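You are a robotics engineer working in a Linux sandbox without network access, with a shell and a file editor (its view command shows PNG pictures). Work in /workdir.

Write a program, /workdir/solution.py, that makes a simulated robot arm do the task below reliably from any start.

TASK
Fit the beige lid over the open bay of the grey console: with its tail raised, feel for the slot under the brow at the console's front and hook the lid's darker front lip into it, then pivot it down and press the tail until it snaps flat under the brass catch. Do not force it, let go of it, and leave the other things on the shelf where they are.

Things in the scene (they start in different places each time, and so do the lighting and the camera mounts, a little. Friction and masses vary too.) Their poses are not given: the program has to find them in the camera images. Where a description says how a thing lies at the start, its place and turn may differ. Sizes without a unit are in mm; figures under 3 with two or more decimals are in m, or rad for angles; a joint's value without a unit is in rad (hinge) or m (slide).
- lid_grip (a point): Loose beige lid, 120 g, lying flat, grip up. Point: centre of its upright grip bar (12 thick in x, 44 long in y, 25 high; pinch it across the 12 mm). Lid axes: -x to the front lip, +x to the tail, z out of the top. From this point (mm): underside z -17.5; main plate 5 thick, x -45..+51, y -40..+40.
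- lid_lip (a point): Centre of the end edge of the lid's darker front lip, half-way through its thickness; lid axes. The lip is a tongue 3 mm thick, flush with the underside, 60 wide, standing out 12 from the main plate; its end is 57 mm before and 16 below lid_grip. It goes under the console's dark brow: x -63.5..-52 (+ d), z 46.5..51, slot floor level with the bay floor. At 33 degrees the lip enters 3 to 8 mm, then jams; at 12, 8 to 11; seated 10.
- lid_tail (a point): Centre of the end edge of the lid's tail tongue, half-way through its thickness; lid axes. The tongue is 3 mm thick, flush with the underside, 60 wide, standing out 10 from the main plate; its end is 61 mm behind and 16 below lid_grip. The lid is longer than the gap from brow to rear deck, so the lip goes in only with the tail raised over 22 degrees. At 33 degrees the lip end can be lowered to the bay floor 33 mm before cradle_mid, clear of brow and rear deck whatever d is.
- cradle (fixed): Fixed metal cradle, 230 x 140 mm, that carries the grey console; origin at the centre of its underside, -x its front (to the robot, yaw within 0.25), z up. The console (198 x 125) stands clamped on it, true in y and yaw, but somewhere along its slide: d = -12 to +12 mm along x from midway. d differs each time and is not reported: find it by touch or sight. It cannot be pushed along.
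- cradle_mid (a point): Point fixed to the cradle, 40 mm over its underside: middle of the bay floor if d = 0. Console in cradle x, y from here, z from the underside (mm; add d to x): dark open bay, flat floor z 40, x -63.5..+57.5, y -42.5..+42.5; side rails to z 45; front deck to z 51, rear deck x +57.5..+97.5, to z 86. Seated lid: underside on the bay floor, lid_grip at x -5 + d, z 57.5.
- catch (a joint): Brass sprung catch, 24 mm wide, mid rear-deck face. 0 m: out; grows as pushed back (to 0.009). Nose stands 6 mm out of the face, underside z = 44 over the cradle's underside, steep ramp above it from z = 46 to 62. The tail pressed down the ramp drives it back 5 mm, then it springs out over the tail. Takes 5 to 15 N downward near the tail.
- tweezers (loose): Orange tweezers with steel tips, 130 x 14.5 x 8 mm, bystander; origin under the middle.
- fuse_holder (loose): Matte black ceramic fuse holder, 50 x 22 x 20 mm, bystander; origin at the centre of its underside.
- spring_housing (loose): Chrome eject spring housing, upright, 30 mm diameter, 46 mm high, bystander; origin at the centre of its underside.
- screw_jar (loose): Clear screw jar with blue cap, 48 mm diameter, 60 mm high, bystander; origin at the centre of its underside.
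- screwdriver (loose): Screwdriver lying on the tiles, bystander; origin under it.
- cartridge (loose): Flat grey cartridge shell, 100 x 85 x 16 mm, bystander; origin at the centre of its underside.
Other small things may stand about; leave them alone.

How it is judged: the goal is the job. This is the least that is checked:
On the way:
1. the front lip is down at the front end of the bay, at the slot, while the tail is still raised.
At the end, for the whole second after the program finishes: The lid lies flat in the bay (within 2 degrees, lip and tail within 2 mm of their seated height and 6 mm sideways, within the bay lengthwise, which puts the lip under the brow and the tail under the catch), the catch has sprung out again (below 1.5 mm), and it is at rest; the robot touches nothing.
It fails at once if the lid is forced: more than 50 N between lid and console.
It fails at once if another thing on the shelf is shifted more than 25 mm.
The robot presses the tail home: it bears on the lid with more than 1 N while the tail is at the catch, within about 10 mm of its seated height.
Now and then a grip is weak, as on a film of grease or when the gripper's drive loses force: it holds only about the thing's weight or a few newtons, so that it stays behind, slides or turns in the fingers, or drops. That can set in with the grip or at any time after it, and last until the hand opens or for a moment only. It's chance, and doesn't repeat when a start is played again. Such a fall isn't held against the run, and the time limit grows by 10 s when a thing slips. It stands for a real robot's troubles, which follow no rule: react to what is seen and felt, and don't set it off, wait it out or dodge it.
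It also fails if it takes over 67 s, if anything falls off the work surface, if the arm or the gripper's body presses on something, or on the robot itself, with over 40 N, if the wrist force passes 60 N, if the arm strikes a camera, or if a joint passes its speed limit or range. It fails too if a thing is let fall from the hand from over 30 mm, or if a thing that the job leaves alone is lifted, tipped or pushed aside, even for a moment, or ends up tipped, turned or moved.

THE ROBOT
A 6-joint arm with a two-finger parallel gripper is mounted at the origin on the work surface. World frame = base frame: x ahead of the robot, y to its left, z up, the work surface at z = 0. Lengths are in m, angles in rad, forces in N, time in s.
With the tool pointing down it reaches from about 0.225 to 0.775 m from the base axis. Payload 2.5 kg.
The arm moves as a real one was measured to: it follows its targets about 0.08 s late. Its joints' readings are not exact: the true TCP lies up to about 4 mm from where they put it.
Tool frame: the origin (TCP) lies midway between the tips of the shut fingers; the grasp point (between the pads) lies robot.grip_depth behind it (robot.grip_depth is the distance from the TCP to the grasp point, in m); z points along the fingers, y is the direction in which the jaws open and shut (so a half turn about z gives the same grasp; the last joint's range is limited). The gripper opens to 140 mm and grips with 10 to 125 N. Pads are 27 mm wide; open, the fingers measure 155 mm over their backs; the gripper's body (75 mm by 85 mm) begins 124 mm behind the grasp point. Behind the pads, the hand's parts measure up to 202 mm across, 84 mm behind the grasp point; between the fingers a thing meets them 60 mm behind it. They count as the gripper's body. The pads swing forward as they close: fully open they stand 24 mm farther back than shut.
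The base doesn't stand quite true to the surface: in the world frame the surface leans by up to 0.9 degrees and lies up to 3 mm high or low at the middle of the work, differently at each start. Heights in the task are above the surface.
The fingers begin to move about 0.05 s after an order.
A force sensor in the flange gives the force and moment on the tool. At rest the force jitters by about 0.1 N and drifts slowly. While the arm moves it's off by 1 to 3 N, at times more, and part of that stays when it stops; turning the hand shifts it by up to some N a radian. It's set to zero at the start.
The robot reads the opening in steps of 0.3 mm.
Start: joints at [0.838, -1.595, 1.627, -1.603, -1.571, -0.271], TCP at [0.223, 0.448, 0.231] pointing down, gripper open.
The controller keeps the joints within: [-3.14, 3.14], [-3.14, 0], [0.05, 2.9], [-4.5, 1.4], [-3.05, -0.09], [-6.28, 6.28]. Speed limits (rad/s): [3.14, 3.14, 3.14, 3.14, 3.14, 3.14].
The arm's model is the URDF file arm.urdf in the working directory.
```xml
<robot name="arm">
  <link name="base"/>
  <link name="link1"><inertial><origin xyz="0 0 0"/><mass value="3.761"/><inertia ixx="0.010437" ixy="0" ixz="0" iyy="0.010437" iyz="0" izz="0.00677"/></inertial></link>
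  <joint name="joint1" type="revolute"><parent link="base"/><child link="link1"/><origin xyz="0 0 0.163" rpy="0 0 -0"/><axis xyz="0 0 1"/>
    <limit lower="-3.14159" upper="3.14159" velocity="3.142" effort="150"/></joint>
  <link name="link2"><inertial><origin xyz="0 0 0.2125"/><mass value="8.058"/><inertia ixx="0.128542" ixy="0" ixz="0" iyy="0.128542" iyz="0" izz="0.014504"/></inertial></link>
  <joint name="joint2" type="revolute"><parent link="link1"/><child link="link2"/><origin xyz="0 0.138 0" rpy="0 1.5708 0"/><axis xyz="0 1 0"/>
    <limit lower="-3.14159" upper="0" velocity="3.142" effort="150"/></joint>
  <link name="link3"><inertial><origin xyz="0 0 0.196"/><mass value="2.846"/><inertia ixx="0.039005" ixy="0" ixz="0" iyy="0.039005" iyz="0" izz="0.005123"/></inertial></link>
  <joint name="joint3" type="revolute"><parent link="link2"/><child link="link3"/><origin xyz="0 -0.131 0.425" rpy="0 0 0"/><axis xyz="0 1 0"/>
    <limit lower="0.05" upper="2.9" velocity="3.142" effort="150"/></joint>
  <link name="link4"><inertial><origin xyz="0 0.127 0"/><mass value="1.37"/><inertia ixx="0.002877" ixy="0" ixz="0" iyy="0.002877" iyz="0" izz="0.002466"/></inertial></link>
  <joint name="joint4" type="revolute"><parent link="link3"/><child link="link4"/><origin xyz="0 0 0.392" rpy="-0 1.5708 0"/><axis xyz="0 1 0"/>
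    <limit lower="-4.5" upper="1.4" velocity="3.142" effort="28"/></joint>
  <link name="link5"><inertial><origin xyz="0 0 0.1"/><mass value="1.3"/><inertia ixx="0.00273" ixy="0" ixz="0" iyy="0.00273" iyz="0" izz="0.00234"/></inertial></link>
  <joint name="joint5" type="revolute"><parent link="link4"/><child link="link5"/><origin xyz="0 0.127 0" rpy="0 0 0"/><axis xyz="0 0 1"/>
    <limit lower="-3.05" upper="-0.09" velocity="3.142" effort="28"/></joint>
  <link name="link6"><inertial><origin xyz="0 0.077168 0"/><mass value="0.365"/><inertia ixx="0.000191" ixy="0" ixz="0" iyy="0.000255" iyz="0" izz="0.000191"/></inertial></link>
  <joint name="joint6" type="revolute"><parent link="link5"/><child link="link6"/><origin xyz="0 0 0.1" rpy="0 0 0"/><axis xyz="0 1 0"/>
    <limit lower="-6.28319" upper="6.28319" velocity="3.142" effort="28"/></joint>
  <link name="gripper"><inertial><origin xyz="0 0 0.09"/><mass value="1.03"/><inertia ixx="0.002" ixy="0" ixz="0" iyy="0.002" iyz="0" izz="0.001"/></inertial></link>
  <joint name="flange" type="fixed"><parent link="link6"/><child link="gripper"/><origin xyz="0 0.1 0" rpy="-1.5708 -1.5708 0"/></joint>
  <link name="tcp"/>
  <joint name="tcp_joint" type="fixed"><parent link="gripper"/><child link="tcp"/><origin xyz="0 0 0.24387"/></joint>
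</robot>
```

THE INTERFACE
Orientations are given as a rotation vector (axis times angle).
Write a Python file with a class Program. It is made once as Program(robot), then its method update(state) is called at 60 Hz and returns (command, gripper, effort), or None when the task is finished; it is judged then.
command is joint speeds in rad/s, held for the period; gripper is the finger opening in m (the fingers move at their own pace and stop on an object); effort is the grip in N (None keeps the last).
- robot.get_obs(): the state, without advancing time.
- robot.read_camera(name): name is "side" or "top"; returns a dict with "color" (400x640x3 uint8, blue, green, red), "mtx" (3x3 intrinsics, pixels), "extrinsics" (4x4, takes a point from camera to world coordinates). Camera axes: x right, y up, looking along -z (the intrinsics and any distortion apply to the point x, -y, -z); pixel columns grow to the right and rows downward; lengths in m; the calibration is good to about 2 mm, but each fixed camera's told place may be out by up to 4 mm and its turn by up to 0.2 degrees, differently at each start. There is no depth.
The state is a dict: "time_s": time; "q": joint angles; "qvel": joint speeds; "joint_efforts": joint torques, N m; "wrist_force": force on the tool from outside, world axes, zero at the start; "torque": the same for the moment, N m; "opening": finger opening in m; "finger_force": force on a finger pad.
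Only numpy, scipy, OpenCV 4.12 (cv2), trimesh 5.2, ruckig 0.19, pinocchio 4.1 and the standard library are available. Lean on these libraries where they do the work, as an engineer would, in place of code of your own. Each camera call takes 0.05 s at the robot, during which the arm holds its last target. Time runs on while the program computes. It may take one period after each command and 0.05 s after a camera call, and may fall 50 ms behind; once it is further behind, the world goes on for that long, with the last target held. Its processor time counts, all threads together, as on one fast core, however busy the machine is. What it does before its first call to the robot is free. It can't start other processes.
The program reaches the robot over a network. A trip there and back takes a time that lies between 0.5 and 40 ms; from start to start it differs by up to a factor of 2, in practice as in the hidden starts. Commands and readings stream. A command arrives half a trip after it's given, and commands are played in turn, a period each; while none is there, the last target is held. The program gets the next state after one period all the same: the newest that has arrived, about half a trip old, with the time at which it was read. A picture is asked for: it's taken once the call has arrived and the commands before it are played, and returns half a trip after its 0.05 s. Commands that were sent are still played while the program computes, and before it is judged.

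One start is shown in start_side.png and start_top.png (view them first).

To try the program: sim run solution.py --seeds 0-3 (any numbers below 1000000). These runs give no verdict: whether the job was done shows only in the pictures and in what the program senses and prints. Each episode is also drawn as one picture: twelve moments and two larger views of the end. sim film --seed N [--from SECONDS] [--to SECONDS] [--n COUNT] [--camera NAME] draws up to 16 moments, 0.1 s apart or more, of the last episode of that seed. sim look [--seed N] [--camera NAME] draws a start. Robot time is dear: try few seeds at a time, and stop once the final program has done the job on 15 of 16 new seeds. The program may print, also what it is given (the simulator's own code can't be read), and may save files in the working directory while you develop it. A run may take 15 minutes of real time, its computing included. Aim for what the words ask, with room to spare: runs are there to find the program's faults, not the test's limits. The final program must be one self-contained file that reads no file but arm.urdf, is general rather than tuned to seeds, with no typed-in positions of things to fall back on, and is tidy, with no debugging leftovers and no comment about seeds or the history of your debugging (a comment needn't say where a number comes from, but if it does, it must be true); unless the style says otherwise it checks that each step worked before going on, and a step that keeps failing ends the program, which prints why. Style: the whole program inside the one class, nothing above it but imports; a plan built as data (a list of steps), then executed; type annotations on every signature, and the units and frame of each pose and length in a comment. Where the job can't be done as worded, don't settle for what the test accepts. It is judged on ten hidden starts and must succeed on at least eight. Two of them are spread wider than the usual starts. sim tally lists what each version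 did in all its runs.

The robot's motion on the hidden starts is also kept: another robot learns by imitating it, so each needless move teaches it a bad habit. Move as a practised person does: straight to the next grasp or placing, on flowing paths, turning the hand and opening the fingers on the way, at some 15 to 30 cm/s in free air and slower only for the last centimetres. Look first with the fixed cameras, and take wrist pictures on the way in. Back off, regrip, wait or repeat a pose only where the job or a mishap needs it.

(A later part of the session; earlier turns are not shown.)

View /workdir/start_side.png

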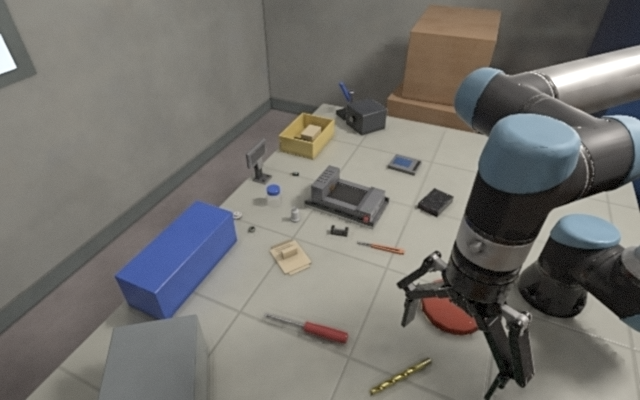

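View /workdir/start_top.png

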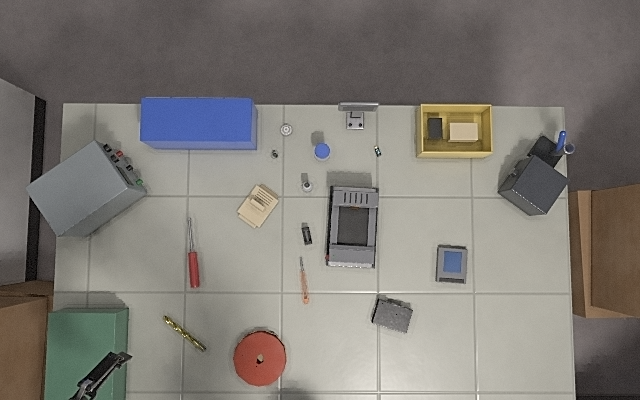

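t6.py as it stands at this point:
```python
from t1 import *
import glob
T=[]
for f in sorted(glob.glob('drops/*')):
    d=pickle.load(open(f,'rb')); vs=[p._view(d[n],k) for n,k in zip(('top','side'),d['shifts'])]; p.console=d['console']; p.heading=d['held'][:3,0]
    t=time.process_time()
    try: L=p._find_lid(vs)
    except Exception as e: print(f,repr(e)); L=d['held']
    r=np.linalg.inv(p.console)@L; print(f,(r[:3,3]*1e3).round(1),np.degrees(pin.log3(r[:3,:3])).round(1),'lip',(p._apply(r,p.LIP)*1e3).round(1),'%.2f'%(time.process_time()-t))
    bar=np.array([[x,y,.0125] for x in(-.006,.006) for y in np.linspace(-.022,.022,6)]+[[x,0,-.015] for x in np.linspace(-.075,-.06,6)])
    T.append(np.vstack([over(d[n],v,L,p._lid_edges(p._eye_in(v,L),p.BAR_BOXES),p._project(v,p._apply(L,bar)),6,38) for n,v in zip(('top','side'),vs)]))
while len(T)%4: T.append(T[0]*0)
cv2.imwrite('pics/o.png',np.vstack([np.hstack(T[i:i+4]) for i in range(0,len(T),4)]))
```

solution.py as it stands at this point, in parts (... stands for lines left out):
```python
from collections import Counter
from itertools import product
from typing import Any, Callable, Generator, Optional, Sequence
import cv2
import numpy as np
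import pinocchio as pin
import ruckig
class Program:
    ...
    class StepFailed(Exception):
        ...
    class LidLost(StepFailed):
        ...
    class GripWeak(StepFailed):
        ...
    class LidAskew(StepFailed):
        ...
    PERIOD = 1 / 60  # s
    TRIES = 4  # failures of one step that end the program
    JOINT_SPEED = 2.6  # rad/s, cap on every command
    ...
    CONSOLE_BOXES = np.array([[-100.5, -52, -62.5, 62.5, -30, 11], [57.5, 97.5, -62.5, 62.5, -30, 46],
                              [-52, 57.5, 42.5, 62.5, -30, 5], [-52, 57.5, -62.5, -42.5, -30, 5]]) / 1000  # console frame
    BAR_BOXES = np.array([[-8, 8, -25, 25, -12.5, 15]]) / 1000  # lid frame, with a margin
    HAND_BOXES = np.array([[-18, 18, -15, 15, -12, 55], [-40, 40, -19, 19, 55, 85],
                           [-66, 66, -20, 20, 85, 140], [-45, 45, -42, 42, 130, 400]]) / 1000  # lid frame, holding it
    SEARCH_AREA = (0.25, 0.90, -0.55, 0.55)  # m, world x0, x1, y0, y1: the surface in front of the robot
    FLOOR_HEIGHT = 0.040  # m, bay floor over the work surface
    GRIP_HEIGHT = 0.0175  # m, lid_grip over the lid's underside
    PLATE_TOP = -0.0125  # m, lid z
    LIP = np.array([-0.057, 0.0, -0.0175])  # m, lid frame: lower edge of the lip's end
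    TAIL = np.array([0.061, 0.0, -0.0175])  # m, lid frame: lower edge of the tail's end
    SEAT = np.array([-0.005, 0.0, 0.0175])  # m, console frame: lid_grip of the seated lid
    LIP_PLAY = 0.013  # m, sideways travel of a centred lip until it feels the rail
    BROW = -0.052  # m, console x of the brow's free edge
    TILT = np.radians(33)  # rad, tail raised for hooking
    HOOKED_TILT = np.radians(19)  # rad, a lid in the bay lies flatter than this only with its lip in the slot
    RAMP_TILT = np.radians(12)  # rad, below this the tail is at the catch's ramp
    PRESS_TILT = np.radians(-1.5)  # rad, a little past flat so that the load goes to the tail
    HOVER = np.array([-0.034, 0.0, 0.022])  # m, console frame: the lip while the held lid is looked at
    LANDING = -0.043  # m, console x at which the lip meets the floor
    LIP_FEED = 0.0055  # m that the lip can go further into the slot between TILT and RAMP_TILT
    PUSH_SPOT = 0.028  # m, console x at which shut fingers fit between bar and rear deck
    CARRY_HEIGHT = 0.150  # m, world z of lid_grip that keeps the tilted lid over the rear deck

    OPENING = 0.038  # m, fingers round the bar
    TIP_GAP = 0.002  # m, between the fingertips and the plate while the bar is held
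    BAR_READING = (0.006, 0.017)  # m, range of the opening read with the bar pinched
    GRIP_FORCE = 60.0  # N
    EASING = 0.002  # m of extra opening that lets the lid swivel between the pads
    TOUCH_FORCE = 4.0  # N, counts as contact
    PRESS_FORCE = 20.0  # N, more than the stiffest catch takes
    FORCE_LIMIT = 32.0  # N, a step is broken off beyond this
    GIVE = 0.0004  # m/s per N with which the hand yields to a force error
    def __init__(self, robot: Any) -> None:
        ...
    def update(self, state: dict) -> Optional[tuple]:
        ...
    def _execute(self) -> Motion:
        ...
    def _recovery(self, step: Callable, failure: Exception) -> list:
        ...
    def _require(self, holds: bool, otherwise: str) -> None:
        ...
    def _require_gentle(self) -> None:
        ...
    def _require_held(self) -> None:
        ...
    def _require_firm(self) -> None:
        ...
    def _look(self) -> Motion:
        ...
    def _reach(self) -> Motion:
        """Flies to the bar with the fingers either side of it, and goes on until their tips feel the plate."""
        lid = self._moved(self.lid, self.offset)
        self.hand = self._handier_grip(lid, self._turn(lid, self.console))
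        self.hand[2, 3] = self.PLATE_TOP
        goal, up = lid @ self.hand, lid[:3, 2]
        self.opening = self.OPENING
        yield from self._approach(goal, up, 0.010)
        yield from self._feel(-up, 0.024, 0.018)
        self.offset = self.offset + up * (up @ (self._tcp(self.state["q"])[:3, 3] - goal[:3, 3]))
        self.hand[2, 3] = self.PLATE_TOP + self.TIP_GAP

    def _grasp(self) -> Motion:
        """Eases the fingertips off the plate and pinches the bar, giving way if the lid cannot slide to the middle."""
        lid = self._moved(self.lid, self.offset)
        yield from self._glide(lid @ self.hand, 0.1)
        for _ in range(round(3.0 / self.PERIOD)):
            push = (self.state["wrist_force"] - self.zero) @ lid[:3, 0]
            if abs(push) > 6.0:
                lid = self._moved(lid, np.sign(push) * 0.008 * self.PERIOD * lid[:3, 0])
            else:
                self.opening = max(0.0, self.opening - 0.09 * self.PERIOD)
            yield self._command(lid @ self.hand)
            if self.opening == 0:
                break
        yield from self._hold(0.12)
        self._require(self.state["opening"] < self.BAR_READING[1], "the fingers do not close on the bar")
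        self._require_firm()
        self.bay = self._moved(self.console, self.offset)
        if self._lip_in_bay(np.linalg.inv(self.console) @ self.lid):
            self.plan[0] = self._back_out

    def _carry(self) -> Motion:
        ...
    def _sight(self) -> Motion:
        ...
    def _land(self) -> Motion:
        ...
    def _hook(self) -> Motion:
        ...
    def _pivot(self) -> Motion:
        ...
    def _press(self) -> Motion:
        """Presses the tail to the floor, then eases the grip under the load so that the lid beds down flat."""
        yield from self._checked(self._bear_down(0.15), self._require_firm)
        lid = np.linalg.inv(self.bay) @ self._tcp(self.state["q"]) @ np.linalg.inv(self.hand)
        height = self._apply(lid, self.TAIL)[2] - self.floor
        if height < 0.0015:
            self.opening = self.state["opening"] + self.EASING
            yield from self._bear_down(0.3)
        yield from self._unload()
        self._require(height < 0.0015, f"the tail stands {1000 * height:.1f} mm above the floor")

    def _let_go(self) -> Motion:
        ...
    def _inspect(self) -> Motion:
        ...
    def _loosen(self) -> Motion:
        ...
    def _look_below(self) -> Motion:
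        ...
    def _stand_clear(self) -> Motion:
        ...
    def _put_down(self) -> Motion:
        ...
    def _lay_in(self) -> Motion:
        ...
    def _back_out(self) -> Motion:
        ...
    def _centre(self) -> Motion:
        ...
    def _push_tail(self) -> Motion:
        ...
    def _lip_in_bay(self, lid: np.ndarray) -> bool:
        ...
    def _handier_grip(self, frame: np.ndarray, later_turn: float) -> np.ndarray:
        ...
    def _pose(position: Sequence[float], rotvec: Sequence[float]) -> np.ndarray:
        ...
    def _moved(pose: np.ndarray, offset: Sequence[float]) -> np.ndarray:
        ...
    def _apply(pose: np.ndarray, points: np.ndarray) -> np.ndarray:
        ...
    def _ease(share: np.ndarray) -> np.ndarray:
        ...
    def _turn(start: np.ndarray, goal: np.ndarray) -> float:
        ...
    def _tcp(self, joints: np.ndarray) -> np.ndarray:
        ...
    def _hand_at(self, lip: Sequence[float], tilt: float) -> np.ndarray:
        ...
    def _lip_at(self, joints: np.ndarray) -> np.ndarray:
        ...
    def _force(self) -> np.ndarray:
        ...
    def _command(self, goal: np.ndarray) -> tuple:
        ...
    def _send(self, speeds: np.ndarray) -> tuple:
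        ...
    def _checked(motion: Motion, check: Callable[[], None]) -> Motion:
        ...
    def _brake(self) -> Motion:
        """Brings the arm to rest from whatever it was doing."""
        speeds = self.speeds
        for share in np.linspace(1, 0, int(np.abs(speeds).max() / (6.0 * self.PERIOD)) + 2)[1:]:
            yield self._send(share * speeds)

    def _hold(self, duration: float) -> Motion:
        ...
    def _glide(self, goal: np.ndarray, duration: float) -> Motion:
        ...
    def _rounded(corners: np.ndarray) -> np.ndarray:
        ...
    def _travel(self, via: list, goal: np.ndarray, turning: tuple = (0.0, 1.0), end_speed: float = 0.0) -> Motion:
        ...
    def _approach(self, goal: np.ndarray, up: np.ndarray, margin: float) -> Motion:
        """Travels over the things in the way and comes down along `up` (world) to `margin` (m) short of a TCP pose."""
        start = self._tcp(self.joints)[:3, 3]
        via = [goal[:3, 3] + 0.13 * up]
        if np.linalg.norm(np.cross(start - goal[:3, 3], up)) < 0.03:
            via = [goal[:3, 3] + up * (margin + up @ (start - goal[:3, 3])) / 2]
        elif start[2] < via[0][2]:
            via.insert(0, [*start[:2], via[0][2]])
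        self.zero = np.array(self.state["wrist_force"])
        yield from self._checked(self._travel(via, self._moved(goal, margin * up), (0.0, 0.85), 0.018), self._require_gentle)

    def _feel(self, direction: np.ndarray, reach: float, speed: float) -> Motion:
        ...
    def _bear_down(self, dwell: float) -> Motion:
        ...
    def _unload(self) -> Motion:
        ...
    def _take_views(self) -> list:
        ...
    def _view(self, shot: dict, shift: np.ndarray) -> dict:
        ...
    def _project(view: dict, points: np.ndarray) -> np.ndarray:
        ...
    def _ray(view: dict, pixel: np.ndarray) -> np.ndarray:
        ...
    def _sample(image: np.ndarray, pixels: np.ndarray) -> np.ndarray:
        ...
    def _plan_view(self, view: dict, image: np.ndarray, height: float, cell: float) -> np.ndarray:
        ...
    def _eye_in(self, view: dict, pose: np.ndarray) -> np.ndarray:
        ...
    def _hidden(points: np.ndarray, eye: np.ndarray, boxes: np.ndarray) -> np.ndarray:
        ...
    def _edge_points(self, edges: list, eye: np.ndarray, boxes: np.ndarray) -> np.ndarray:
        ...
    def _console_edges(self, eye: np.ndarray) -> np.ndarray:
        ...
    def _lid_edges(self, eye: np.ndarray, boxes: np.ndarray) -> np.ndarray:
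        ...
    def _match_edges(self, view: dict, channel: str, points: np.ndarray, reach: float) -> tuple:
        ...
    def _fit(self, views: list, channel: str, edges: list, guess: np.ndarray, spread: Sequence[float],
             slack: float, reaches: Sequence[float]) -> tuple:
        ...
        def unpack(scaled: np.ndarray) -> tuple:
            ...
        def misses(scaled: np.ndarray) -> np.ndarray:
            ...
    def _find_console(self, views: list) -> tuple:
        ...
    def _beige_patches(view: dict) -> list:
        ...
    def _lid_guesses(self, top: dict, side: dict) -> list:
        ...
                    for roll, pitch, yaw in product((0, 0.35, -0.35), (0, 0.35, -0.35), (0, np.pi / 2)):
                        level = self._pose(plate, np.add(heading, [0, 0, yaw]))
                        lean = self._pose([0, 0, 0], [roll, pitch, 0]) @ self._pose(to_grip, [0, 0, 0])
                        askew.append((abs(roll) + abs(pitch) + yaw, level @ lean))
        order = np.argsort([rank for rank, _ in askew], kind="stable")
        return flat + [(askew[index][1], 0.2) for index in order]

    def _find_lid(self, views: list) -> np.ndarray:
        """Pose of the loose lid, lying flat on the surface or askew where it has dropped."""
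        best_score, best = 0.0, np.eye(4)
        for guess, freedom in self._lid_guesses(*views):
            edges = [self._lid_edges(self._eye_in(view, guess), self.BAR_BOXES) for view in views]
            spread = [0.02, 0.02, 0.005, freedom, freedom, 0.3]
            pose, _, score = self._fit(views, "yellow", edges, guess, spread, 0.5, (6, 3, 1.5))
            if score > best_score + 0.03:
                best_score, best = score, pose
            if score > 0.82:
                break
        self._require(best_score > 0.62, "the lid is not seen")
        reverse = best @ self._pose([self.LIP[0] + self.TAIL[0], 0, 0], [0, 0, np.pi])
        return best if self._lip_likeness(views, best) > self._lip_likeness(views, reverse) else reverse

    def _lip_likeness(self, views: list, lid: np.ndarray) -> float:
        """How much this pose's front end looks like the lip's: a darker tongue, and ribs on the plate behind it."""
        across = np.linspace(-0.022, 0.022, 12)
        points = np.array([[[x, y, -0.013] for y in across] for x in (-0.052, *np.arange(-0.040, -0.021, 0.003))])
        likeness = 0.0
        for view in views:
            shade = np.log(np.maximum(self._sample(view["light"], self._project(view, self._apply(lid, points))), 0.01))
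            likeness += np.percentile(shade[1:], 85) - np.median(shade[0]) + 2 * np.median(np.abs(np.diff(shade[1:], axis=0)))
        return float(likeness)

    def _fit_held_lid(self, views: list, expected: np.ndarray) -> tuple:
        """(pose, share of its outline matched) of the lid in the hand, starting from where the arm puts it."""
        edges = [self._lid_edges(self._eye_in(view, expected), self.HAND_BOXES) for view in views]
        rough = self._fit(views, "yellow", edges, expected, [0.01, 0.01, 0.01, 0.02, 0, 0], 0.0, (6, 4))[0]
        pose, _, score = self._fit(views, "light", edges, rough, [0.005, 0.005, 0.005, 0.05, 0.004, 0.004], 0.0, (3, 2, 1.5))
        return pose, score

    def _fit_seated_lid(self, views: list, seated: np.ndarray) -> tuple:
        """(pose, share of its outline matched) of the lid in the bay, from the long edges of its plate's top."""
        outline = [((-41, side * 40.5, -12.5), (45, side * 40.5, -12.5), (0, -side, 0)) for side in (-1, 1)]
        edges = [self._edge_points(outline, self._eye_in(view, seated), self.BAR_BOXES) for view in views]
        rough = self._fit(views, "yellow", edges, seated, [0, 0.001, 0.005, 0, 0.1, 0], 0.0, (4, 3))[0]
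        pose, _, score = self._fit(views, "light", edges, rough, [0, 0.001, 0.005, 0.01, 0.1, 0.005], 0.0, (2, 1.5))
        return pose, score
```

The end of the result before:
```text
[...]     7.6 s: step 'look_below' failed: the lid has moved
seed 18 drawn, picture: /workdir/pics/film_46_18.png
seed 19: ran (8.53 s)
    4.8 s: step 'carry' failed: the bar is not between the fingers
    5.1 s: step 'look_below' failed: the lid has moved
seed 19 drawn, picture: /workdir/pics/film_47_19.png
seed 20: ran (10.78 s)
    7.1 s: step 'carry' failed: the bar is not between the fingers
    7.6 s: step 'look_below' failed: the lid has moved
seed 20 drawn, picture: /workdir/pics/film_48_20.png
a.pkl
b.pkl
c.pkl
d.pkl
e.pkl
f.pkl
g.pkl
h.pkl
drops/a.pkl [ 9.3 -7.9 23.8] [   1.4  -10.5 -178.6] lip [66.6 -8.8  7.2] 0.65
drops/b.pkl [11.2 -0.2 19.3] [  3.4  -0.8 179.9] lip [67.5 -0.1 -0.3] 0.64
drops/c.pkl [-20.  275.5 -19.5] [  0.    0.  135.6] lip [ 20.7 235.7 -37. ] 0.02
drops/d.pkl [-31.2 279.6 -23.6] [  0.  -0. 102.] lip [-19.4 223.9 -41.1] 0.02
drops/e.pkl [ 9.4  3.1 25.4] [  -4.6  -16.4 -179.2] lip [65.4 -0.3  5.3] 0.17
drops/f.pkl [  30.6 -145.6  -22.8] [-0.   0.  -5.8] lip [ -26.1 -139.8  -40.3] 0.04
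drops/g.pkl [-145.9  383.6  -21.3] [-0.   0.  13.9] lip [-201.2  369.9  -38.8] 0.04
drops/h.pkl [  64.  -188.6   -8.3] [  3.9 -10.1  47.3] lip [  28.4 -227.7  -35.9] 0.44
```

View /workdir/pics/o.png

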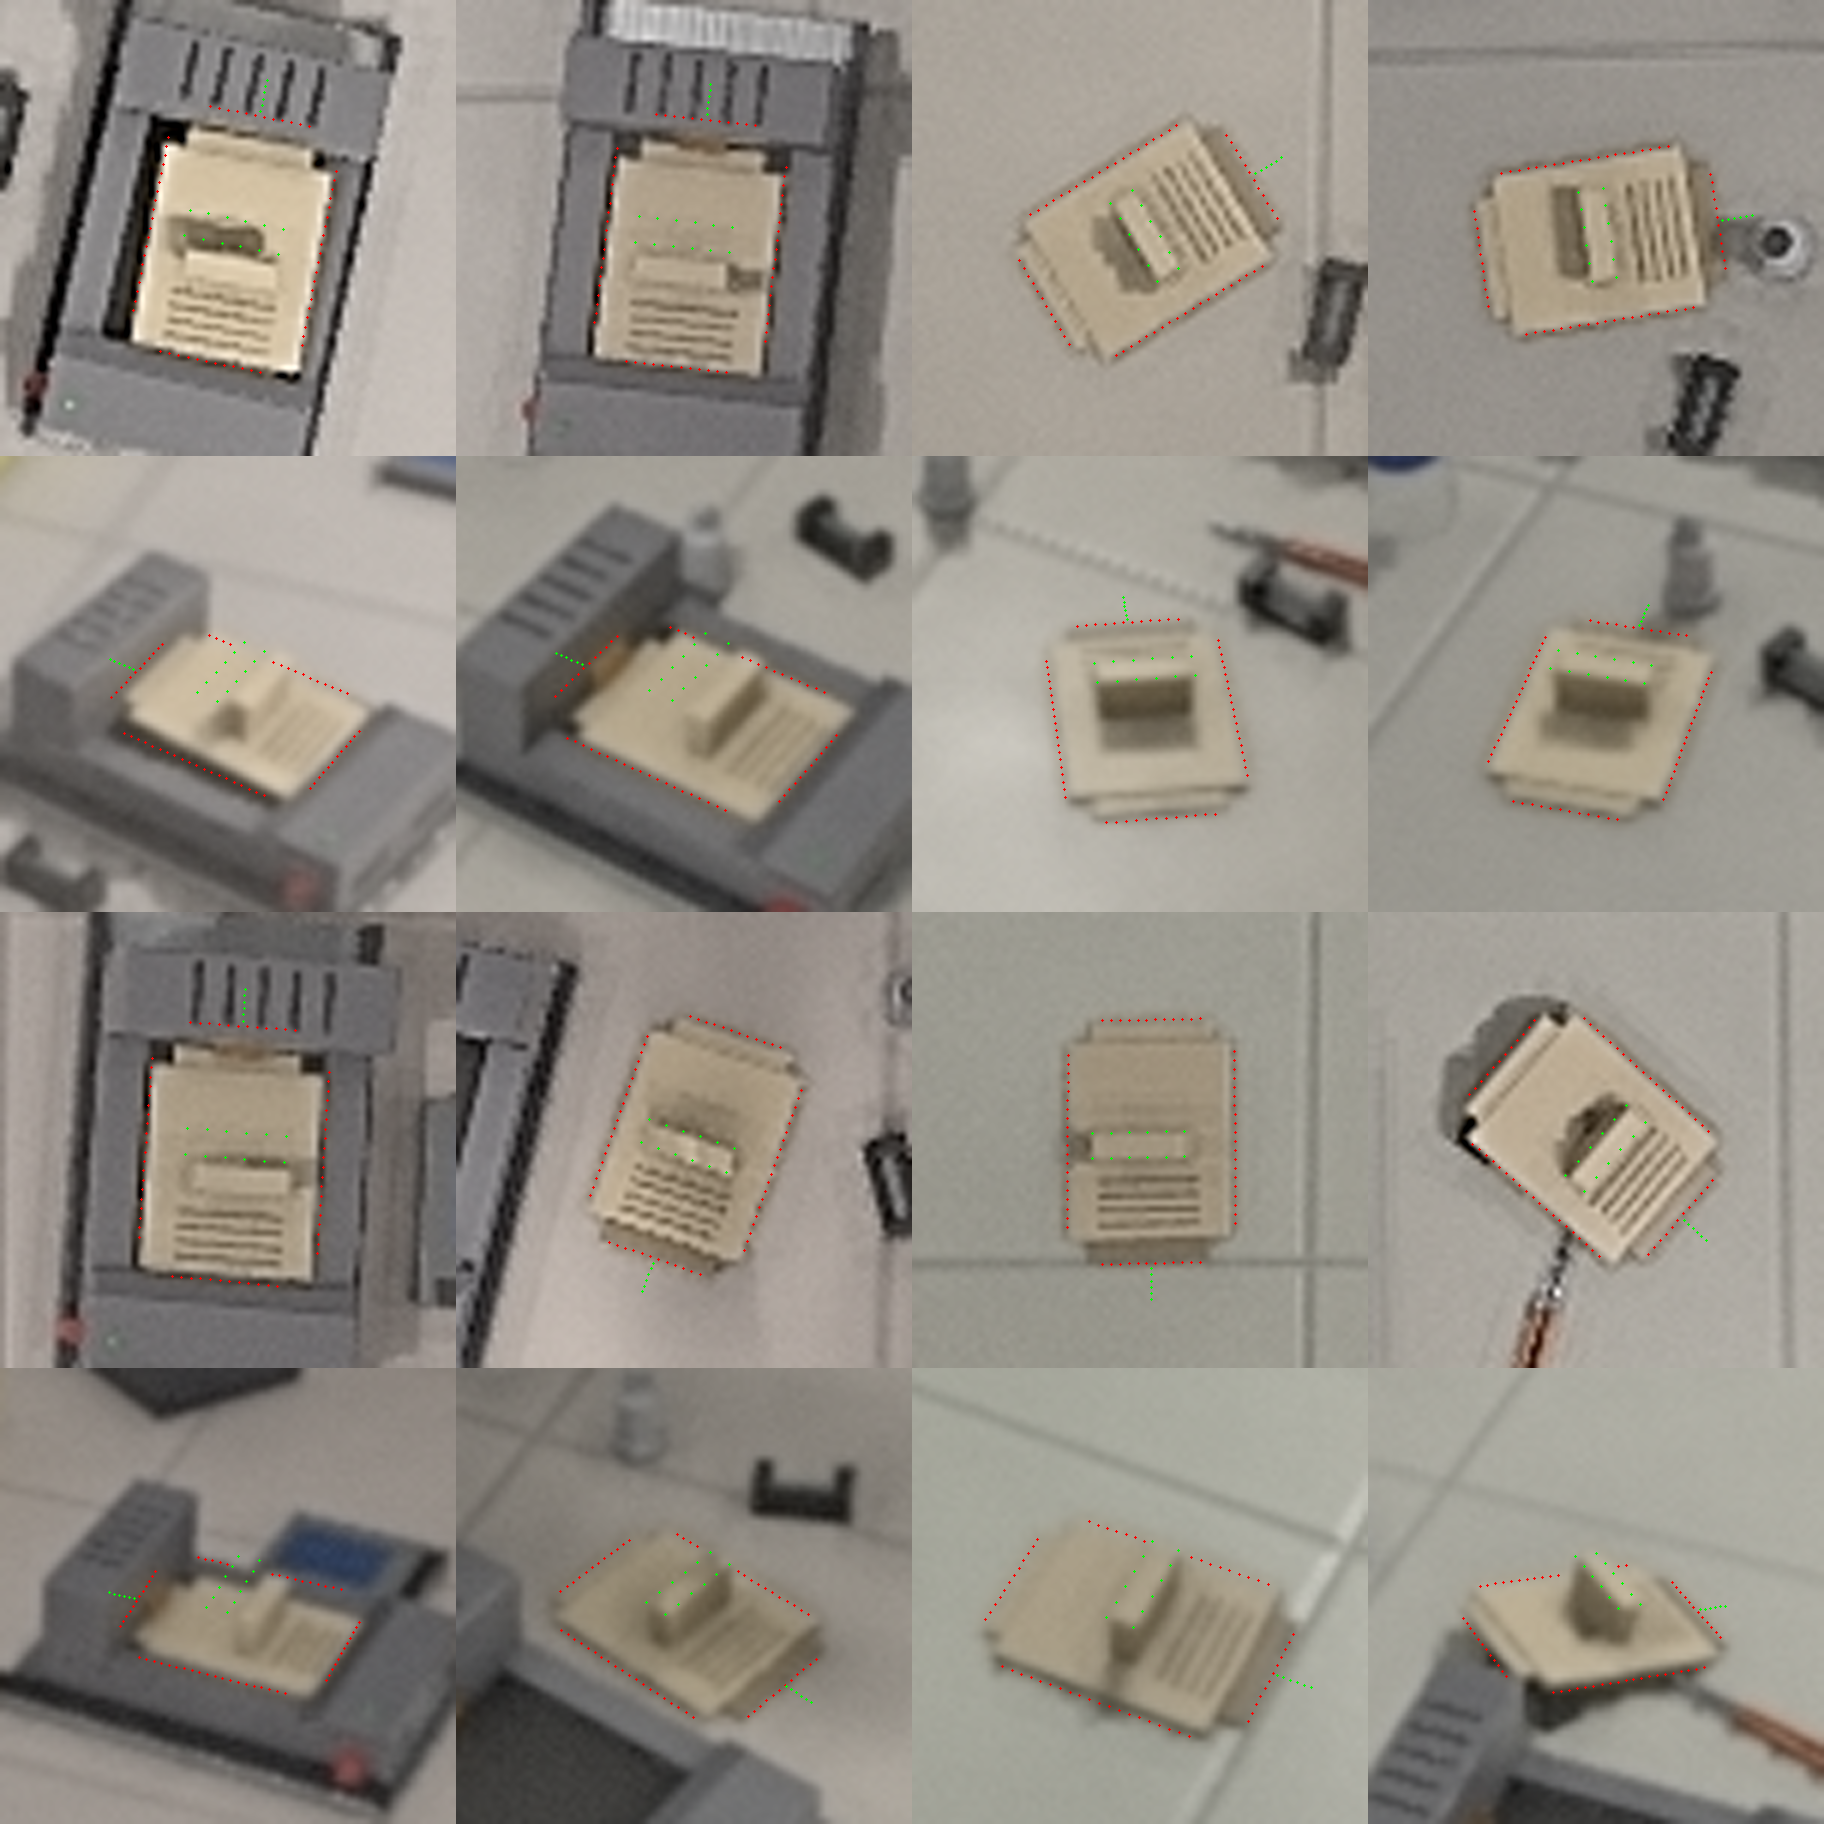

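```bash
cd /workdir; python3 - <<'E'
s=open('solution.py').read()
def between(a,b,new):
    global s
    i=s.index(a); j=s.index(b,i) if b else len(s); s=s[:i]+new+s[j:]
def rep(a,b):
    global s
    assert a in s,a
    s=s.replace(a,b)
between("    def _find_lid","    def _lip_likeness",'''    def _find_lid(self, views: list) -> np.ndarray:
        """Pose of the loose lid: flat on the surface, or where it has dropped, which may be into the slot."""
        slotted, slotted_score = self._fit_slotted_lid(views)
        if slotted_score > 0.8:
            return slotted
        best, best_score = np.eye(4), 0.0
        for guess, freedom in self._lid_guesses(*views):
            edges = [self._lid_edges(self._eye_in(view, guess), self.BAR_BOXES) for view in views]
            spread = [0.02, 0.02, 0.005, freedom, freedom, 0.3]
            pose, _, score = self._fit(views, "yellow", edges, guess, spread, 0.5, (6, 3, 1.5))
            if score > best_score + 0.03:
                best, best_score = pose, score
            if score > 0.82:
                break
        if slotted_score > max(best_score - 0.15, 0.55):
            return slotted
        self._require(best_score > 0.62, "the lid is not seen")
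        reverse = best @ self._pose([self.LIP[0] + self.TAIL[0], 0, 0], [0, 0, np.pi])
        return best if self._lip_likeness(views, best) > self._lip_likeness(views, reverse) else reverse

    def _fit_slotted_lid(self, views: list) -> tuple:
        """(pose, share of its outline matched) of a lid in the bay whose lip is hidden under the brow."""
        best = (np.eye(4), 0.0)
        middle = self._project(views[0], self._apply(self.console, [[[0.025, 0, 0.01]]]))
        if self._sample(views[0]["yellow"], middle)[0, 0] < 0.05:
            return best
        outline = [((-41, side * 40.5, -13.5), (46, side * 40.5, -13.5), (0, -side, 0)) for side in (-1, 1)]
        outline += [((-45, -36, -12.5), (-45, 36, -12.5), (1, 0, 0)), ((61, -26, -14.5), (61, 26, -14.5), (-1, 0, 0))]
        for tilt in (0.05, 0.2, 0.35):
            guess = self.console @ self._pose([self.BROW - 0.009, 0, 0], [0, -tilt, 0]) @ self._pose(-self.LIP, [0, 0, 0])
            edges = [self._edge_points(outline, self._eye_in(view, guess), self.BAR_BOXES) for view in views]
            pose, _, score = self._fit(views, "light", edges, guess, [0.002, 0.01, 0.003, 0.05, 0.1, 0.1], 0.0, (4, 3, 1.5))
            if score > best[1] and self._apply(np.linalg.inv(self.console) @ pose, self.LIP)[0] < self.BROW:
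                best = (pose, score)
        return best

''')
rep('''        yield from self._approach(goal, up, 0.010)
        yield from self._feel(-up, 0.024, 0.018)
        self.offset = self.offset + up * (up @ (self._tcp(self.state["q"])[:3, 3] - goal[:3, 3]))
''','''        margin = 0.010 if self.lid is self.free_spot else 0.032  # a dropped lid is less surely placed: creep past its bar
        yield from self._approach(goal, up, margin)
        yield from self._feel(-up, margin + 0.014, 0.02)
        height = up @ (self._tcp(self.state["q"])[:3, 3] - goal[:3, 3])
        self._require(height < 0.014, "a fingertip has met something above the plate")
        self.offset = self.offset + height * up
''')
rep("(0.0, 0.85), 0.018)","(0.0, 0.85), 0.02)")
rep("OPENING = 0.038","OPENING = 0.044")
rep("TIP_GAP = 0.002 ","TIP_GAP = 0.0024 ")
rep("self.opening - 0.09 *","self.opening - 0.1 *")
rep('''        """Brings the arm to rest from whatever it was doing."""
''','''        """Brings the arm to rest from whatever it was doing, or takes the load off if it is pressing hard."""
        if np.linalg.norm(self._force()) > self.PRESS_FORCE:
            yield from self._glide(self._tcp(self.state["q"]), 0.07)
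            yield from self._hold(self.PERIOD)
''')
rep('''        if height < 0.0015:''','''        if height < self.SEATED_WITHIN:''')
rep('''self._require(height < 0.0015,''','''self._require(height < self.SEATED_WITHIN,''')
rep("    PUSH_SPOT =","    SEATED_WITHIN = 0.001  # m, the pressed tail's height over the floor that the lip felt\n    PUSH_SPOT =")
open('solution.py','w').write(s)
E
cat >> devtail.py <<'E'
    def _bear_down(s, dwell):
        yield from super()._bear_down(dwell)
        lid = np.linalg.inv(s.bay) @ s._tcp(s.state["q"]) @ np.linalg.inv(s.hand)
        print('h %.1f' % (1e3 * (s._apply(lid, s.TAIL)[2] - s.floor)))
E
sed -i 's/    t=time.process_time()$/    print("slot",p._fit_slotted_lid(vs)[1]); t=time.process_time()/' t6.py; python3 t6.py
```

View /workdir/pics/o.png

```text
slot 0.9428571428571428
drops/a.pkl [-6.5 -9.2 24.4] [-1.7 -6.8  2.5] lip [-61.  -12.3   0.3] 0.02
slot 0.9290780141843972
drops/b.pkl [-5.9 -0.3 18.5] [-0.   1.4 -0.2] lip [-63.3  -0.1   2.3] 0.02
slot 0.0
drops/c.pkl [-20.  275.5 -19.5] [  0.    0.  135.6] lip [ 20.7 235.7 -37. ] 0.02
slot 0.0
drops/d.pkl [-31.2 279.6 -23.6] [  0.  -0. 102.] lip [-19.4 223.9 -41.1] 0.02
slot 0.9071428571428571
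drops/e.pkl [-5.9 -0.5 18.7] [0.2 0.7 0.3] lip [-63.1  -0.7   1.9] 0.02
slot 0.0
drops/f.pkl [  30.6 -145.6  -22.8] [-0.   0.  -5.8] lip [ -26.1 -139.8  -40.3] 0.03
slot 0.0
drops/g.pkl [-145.9  383.6  -21.3] [-0.   0.  13.9] lip [-201.2  369.9  -38.8] 0.03
slot 0.0
drops/h.pkl [  64.  -188.6   -8.3] [  3.9 -10.1  47.3] lip [  28.4 -227.7  -35.9] 0.28
```

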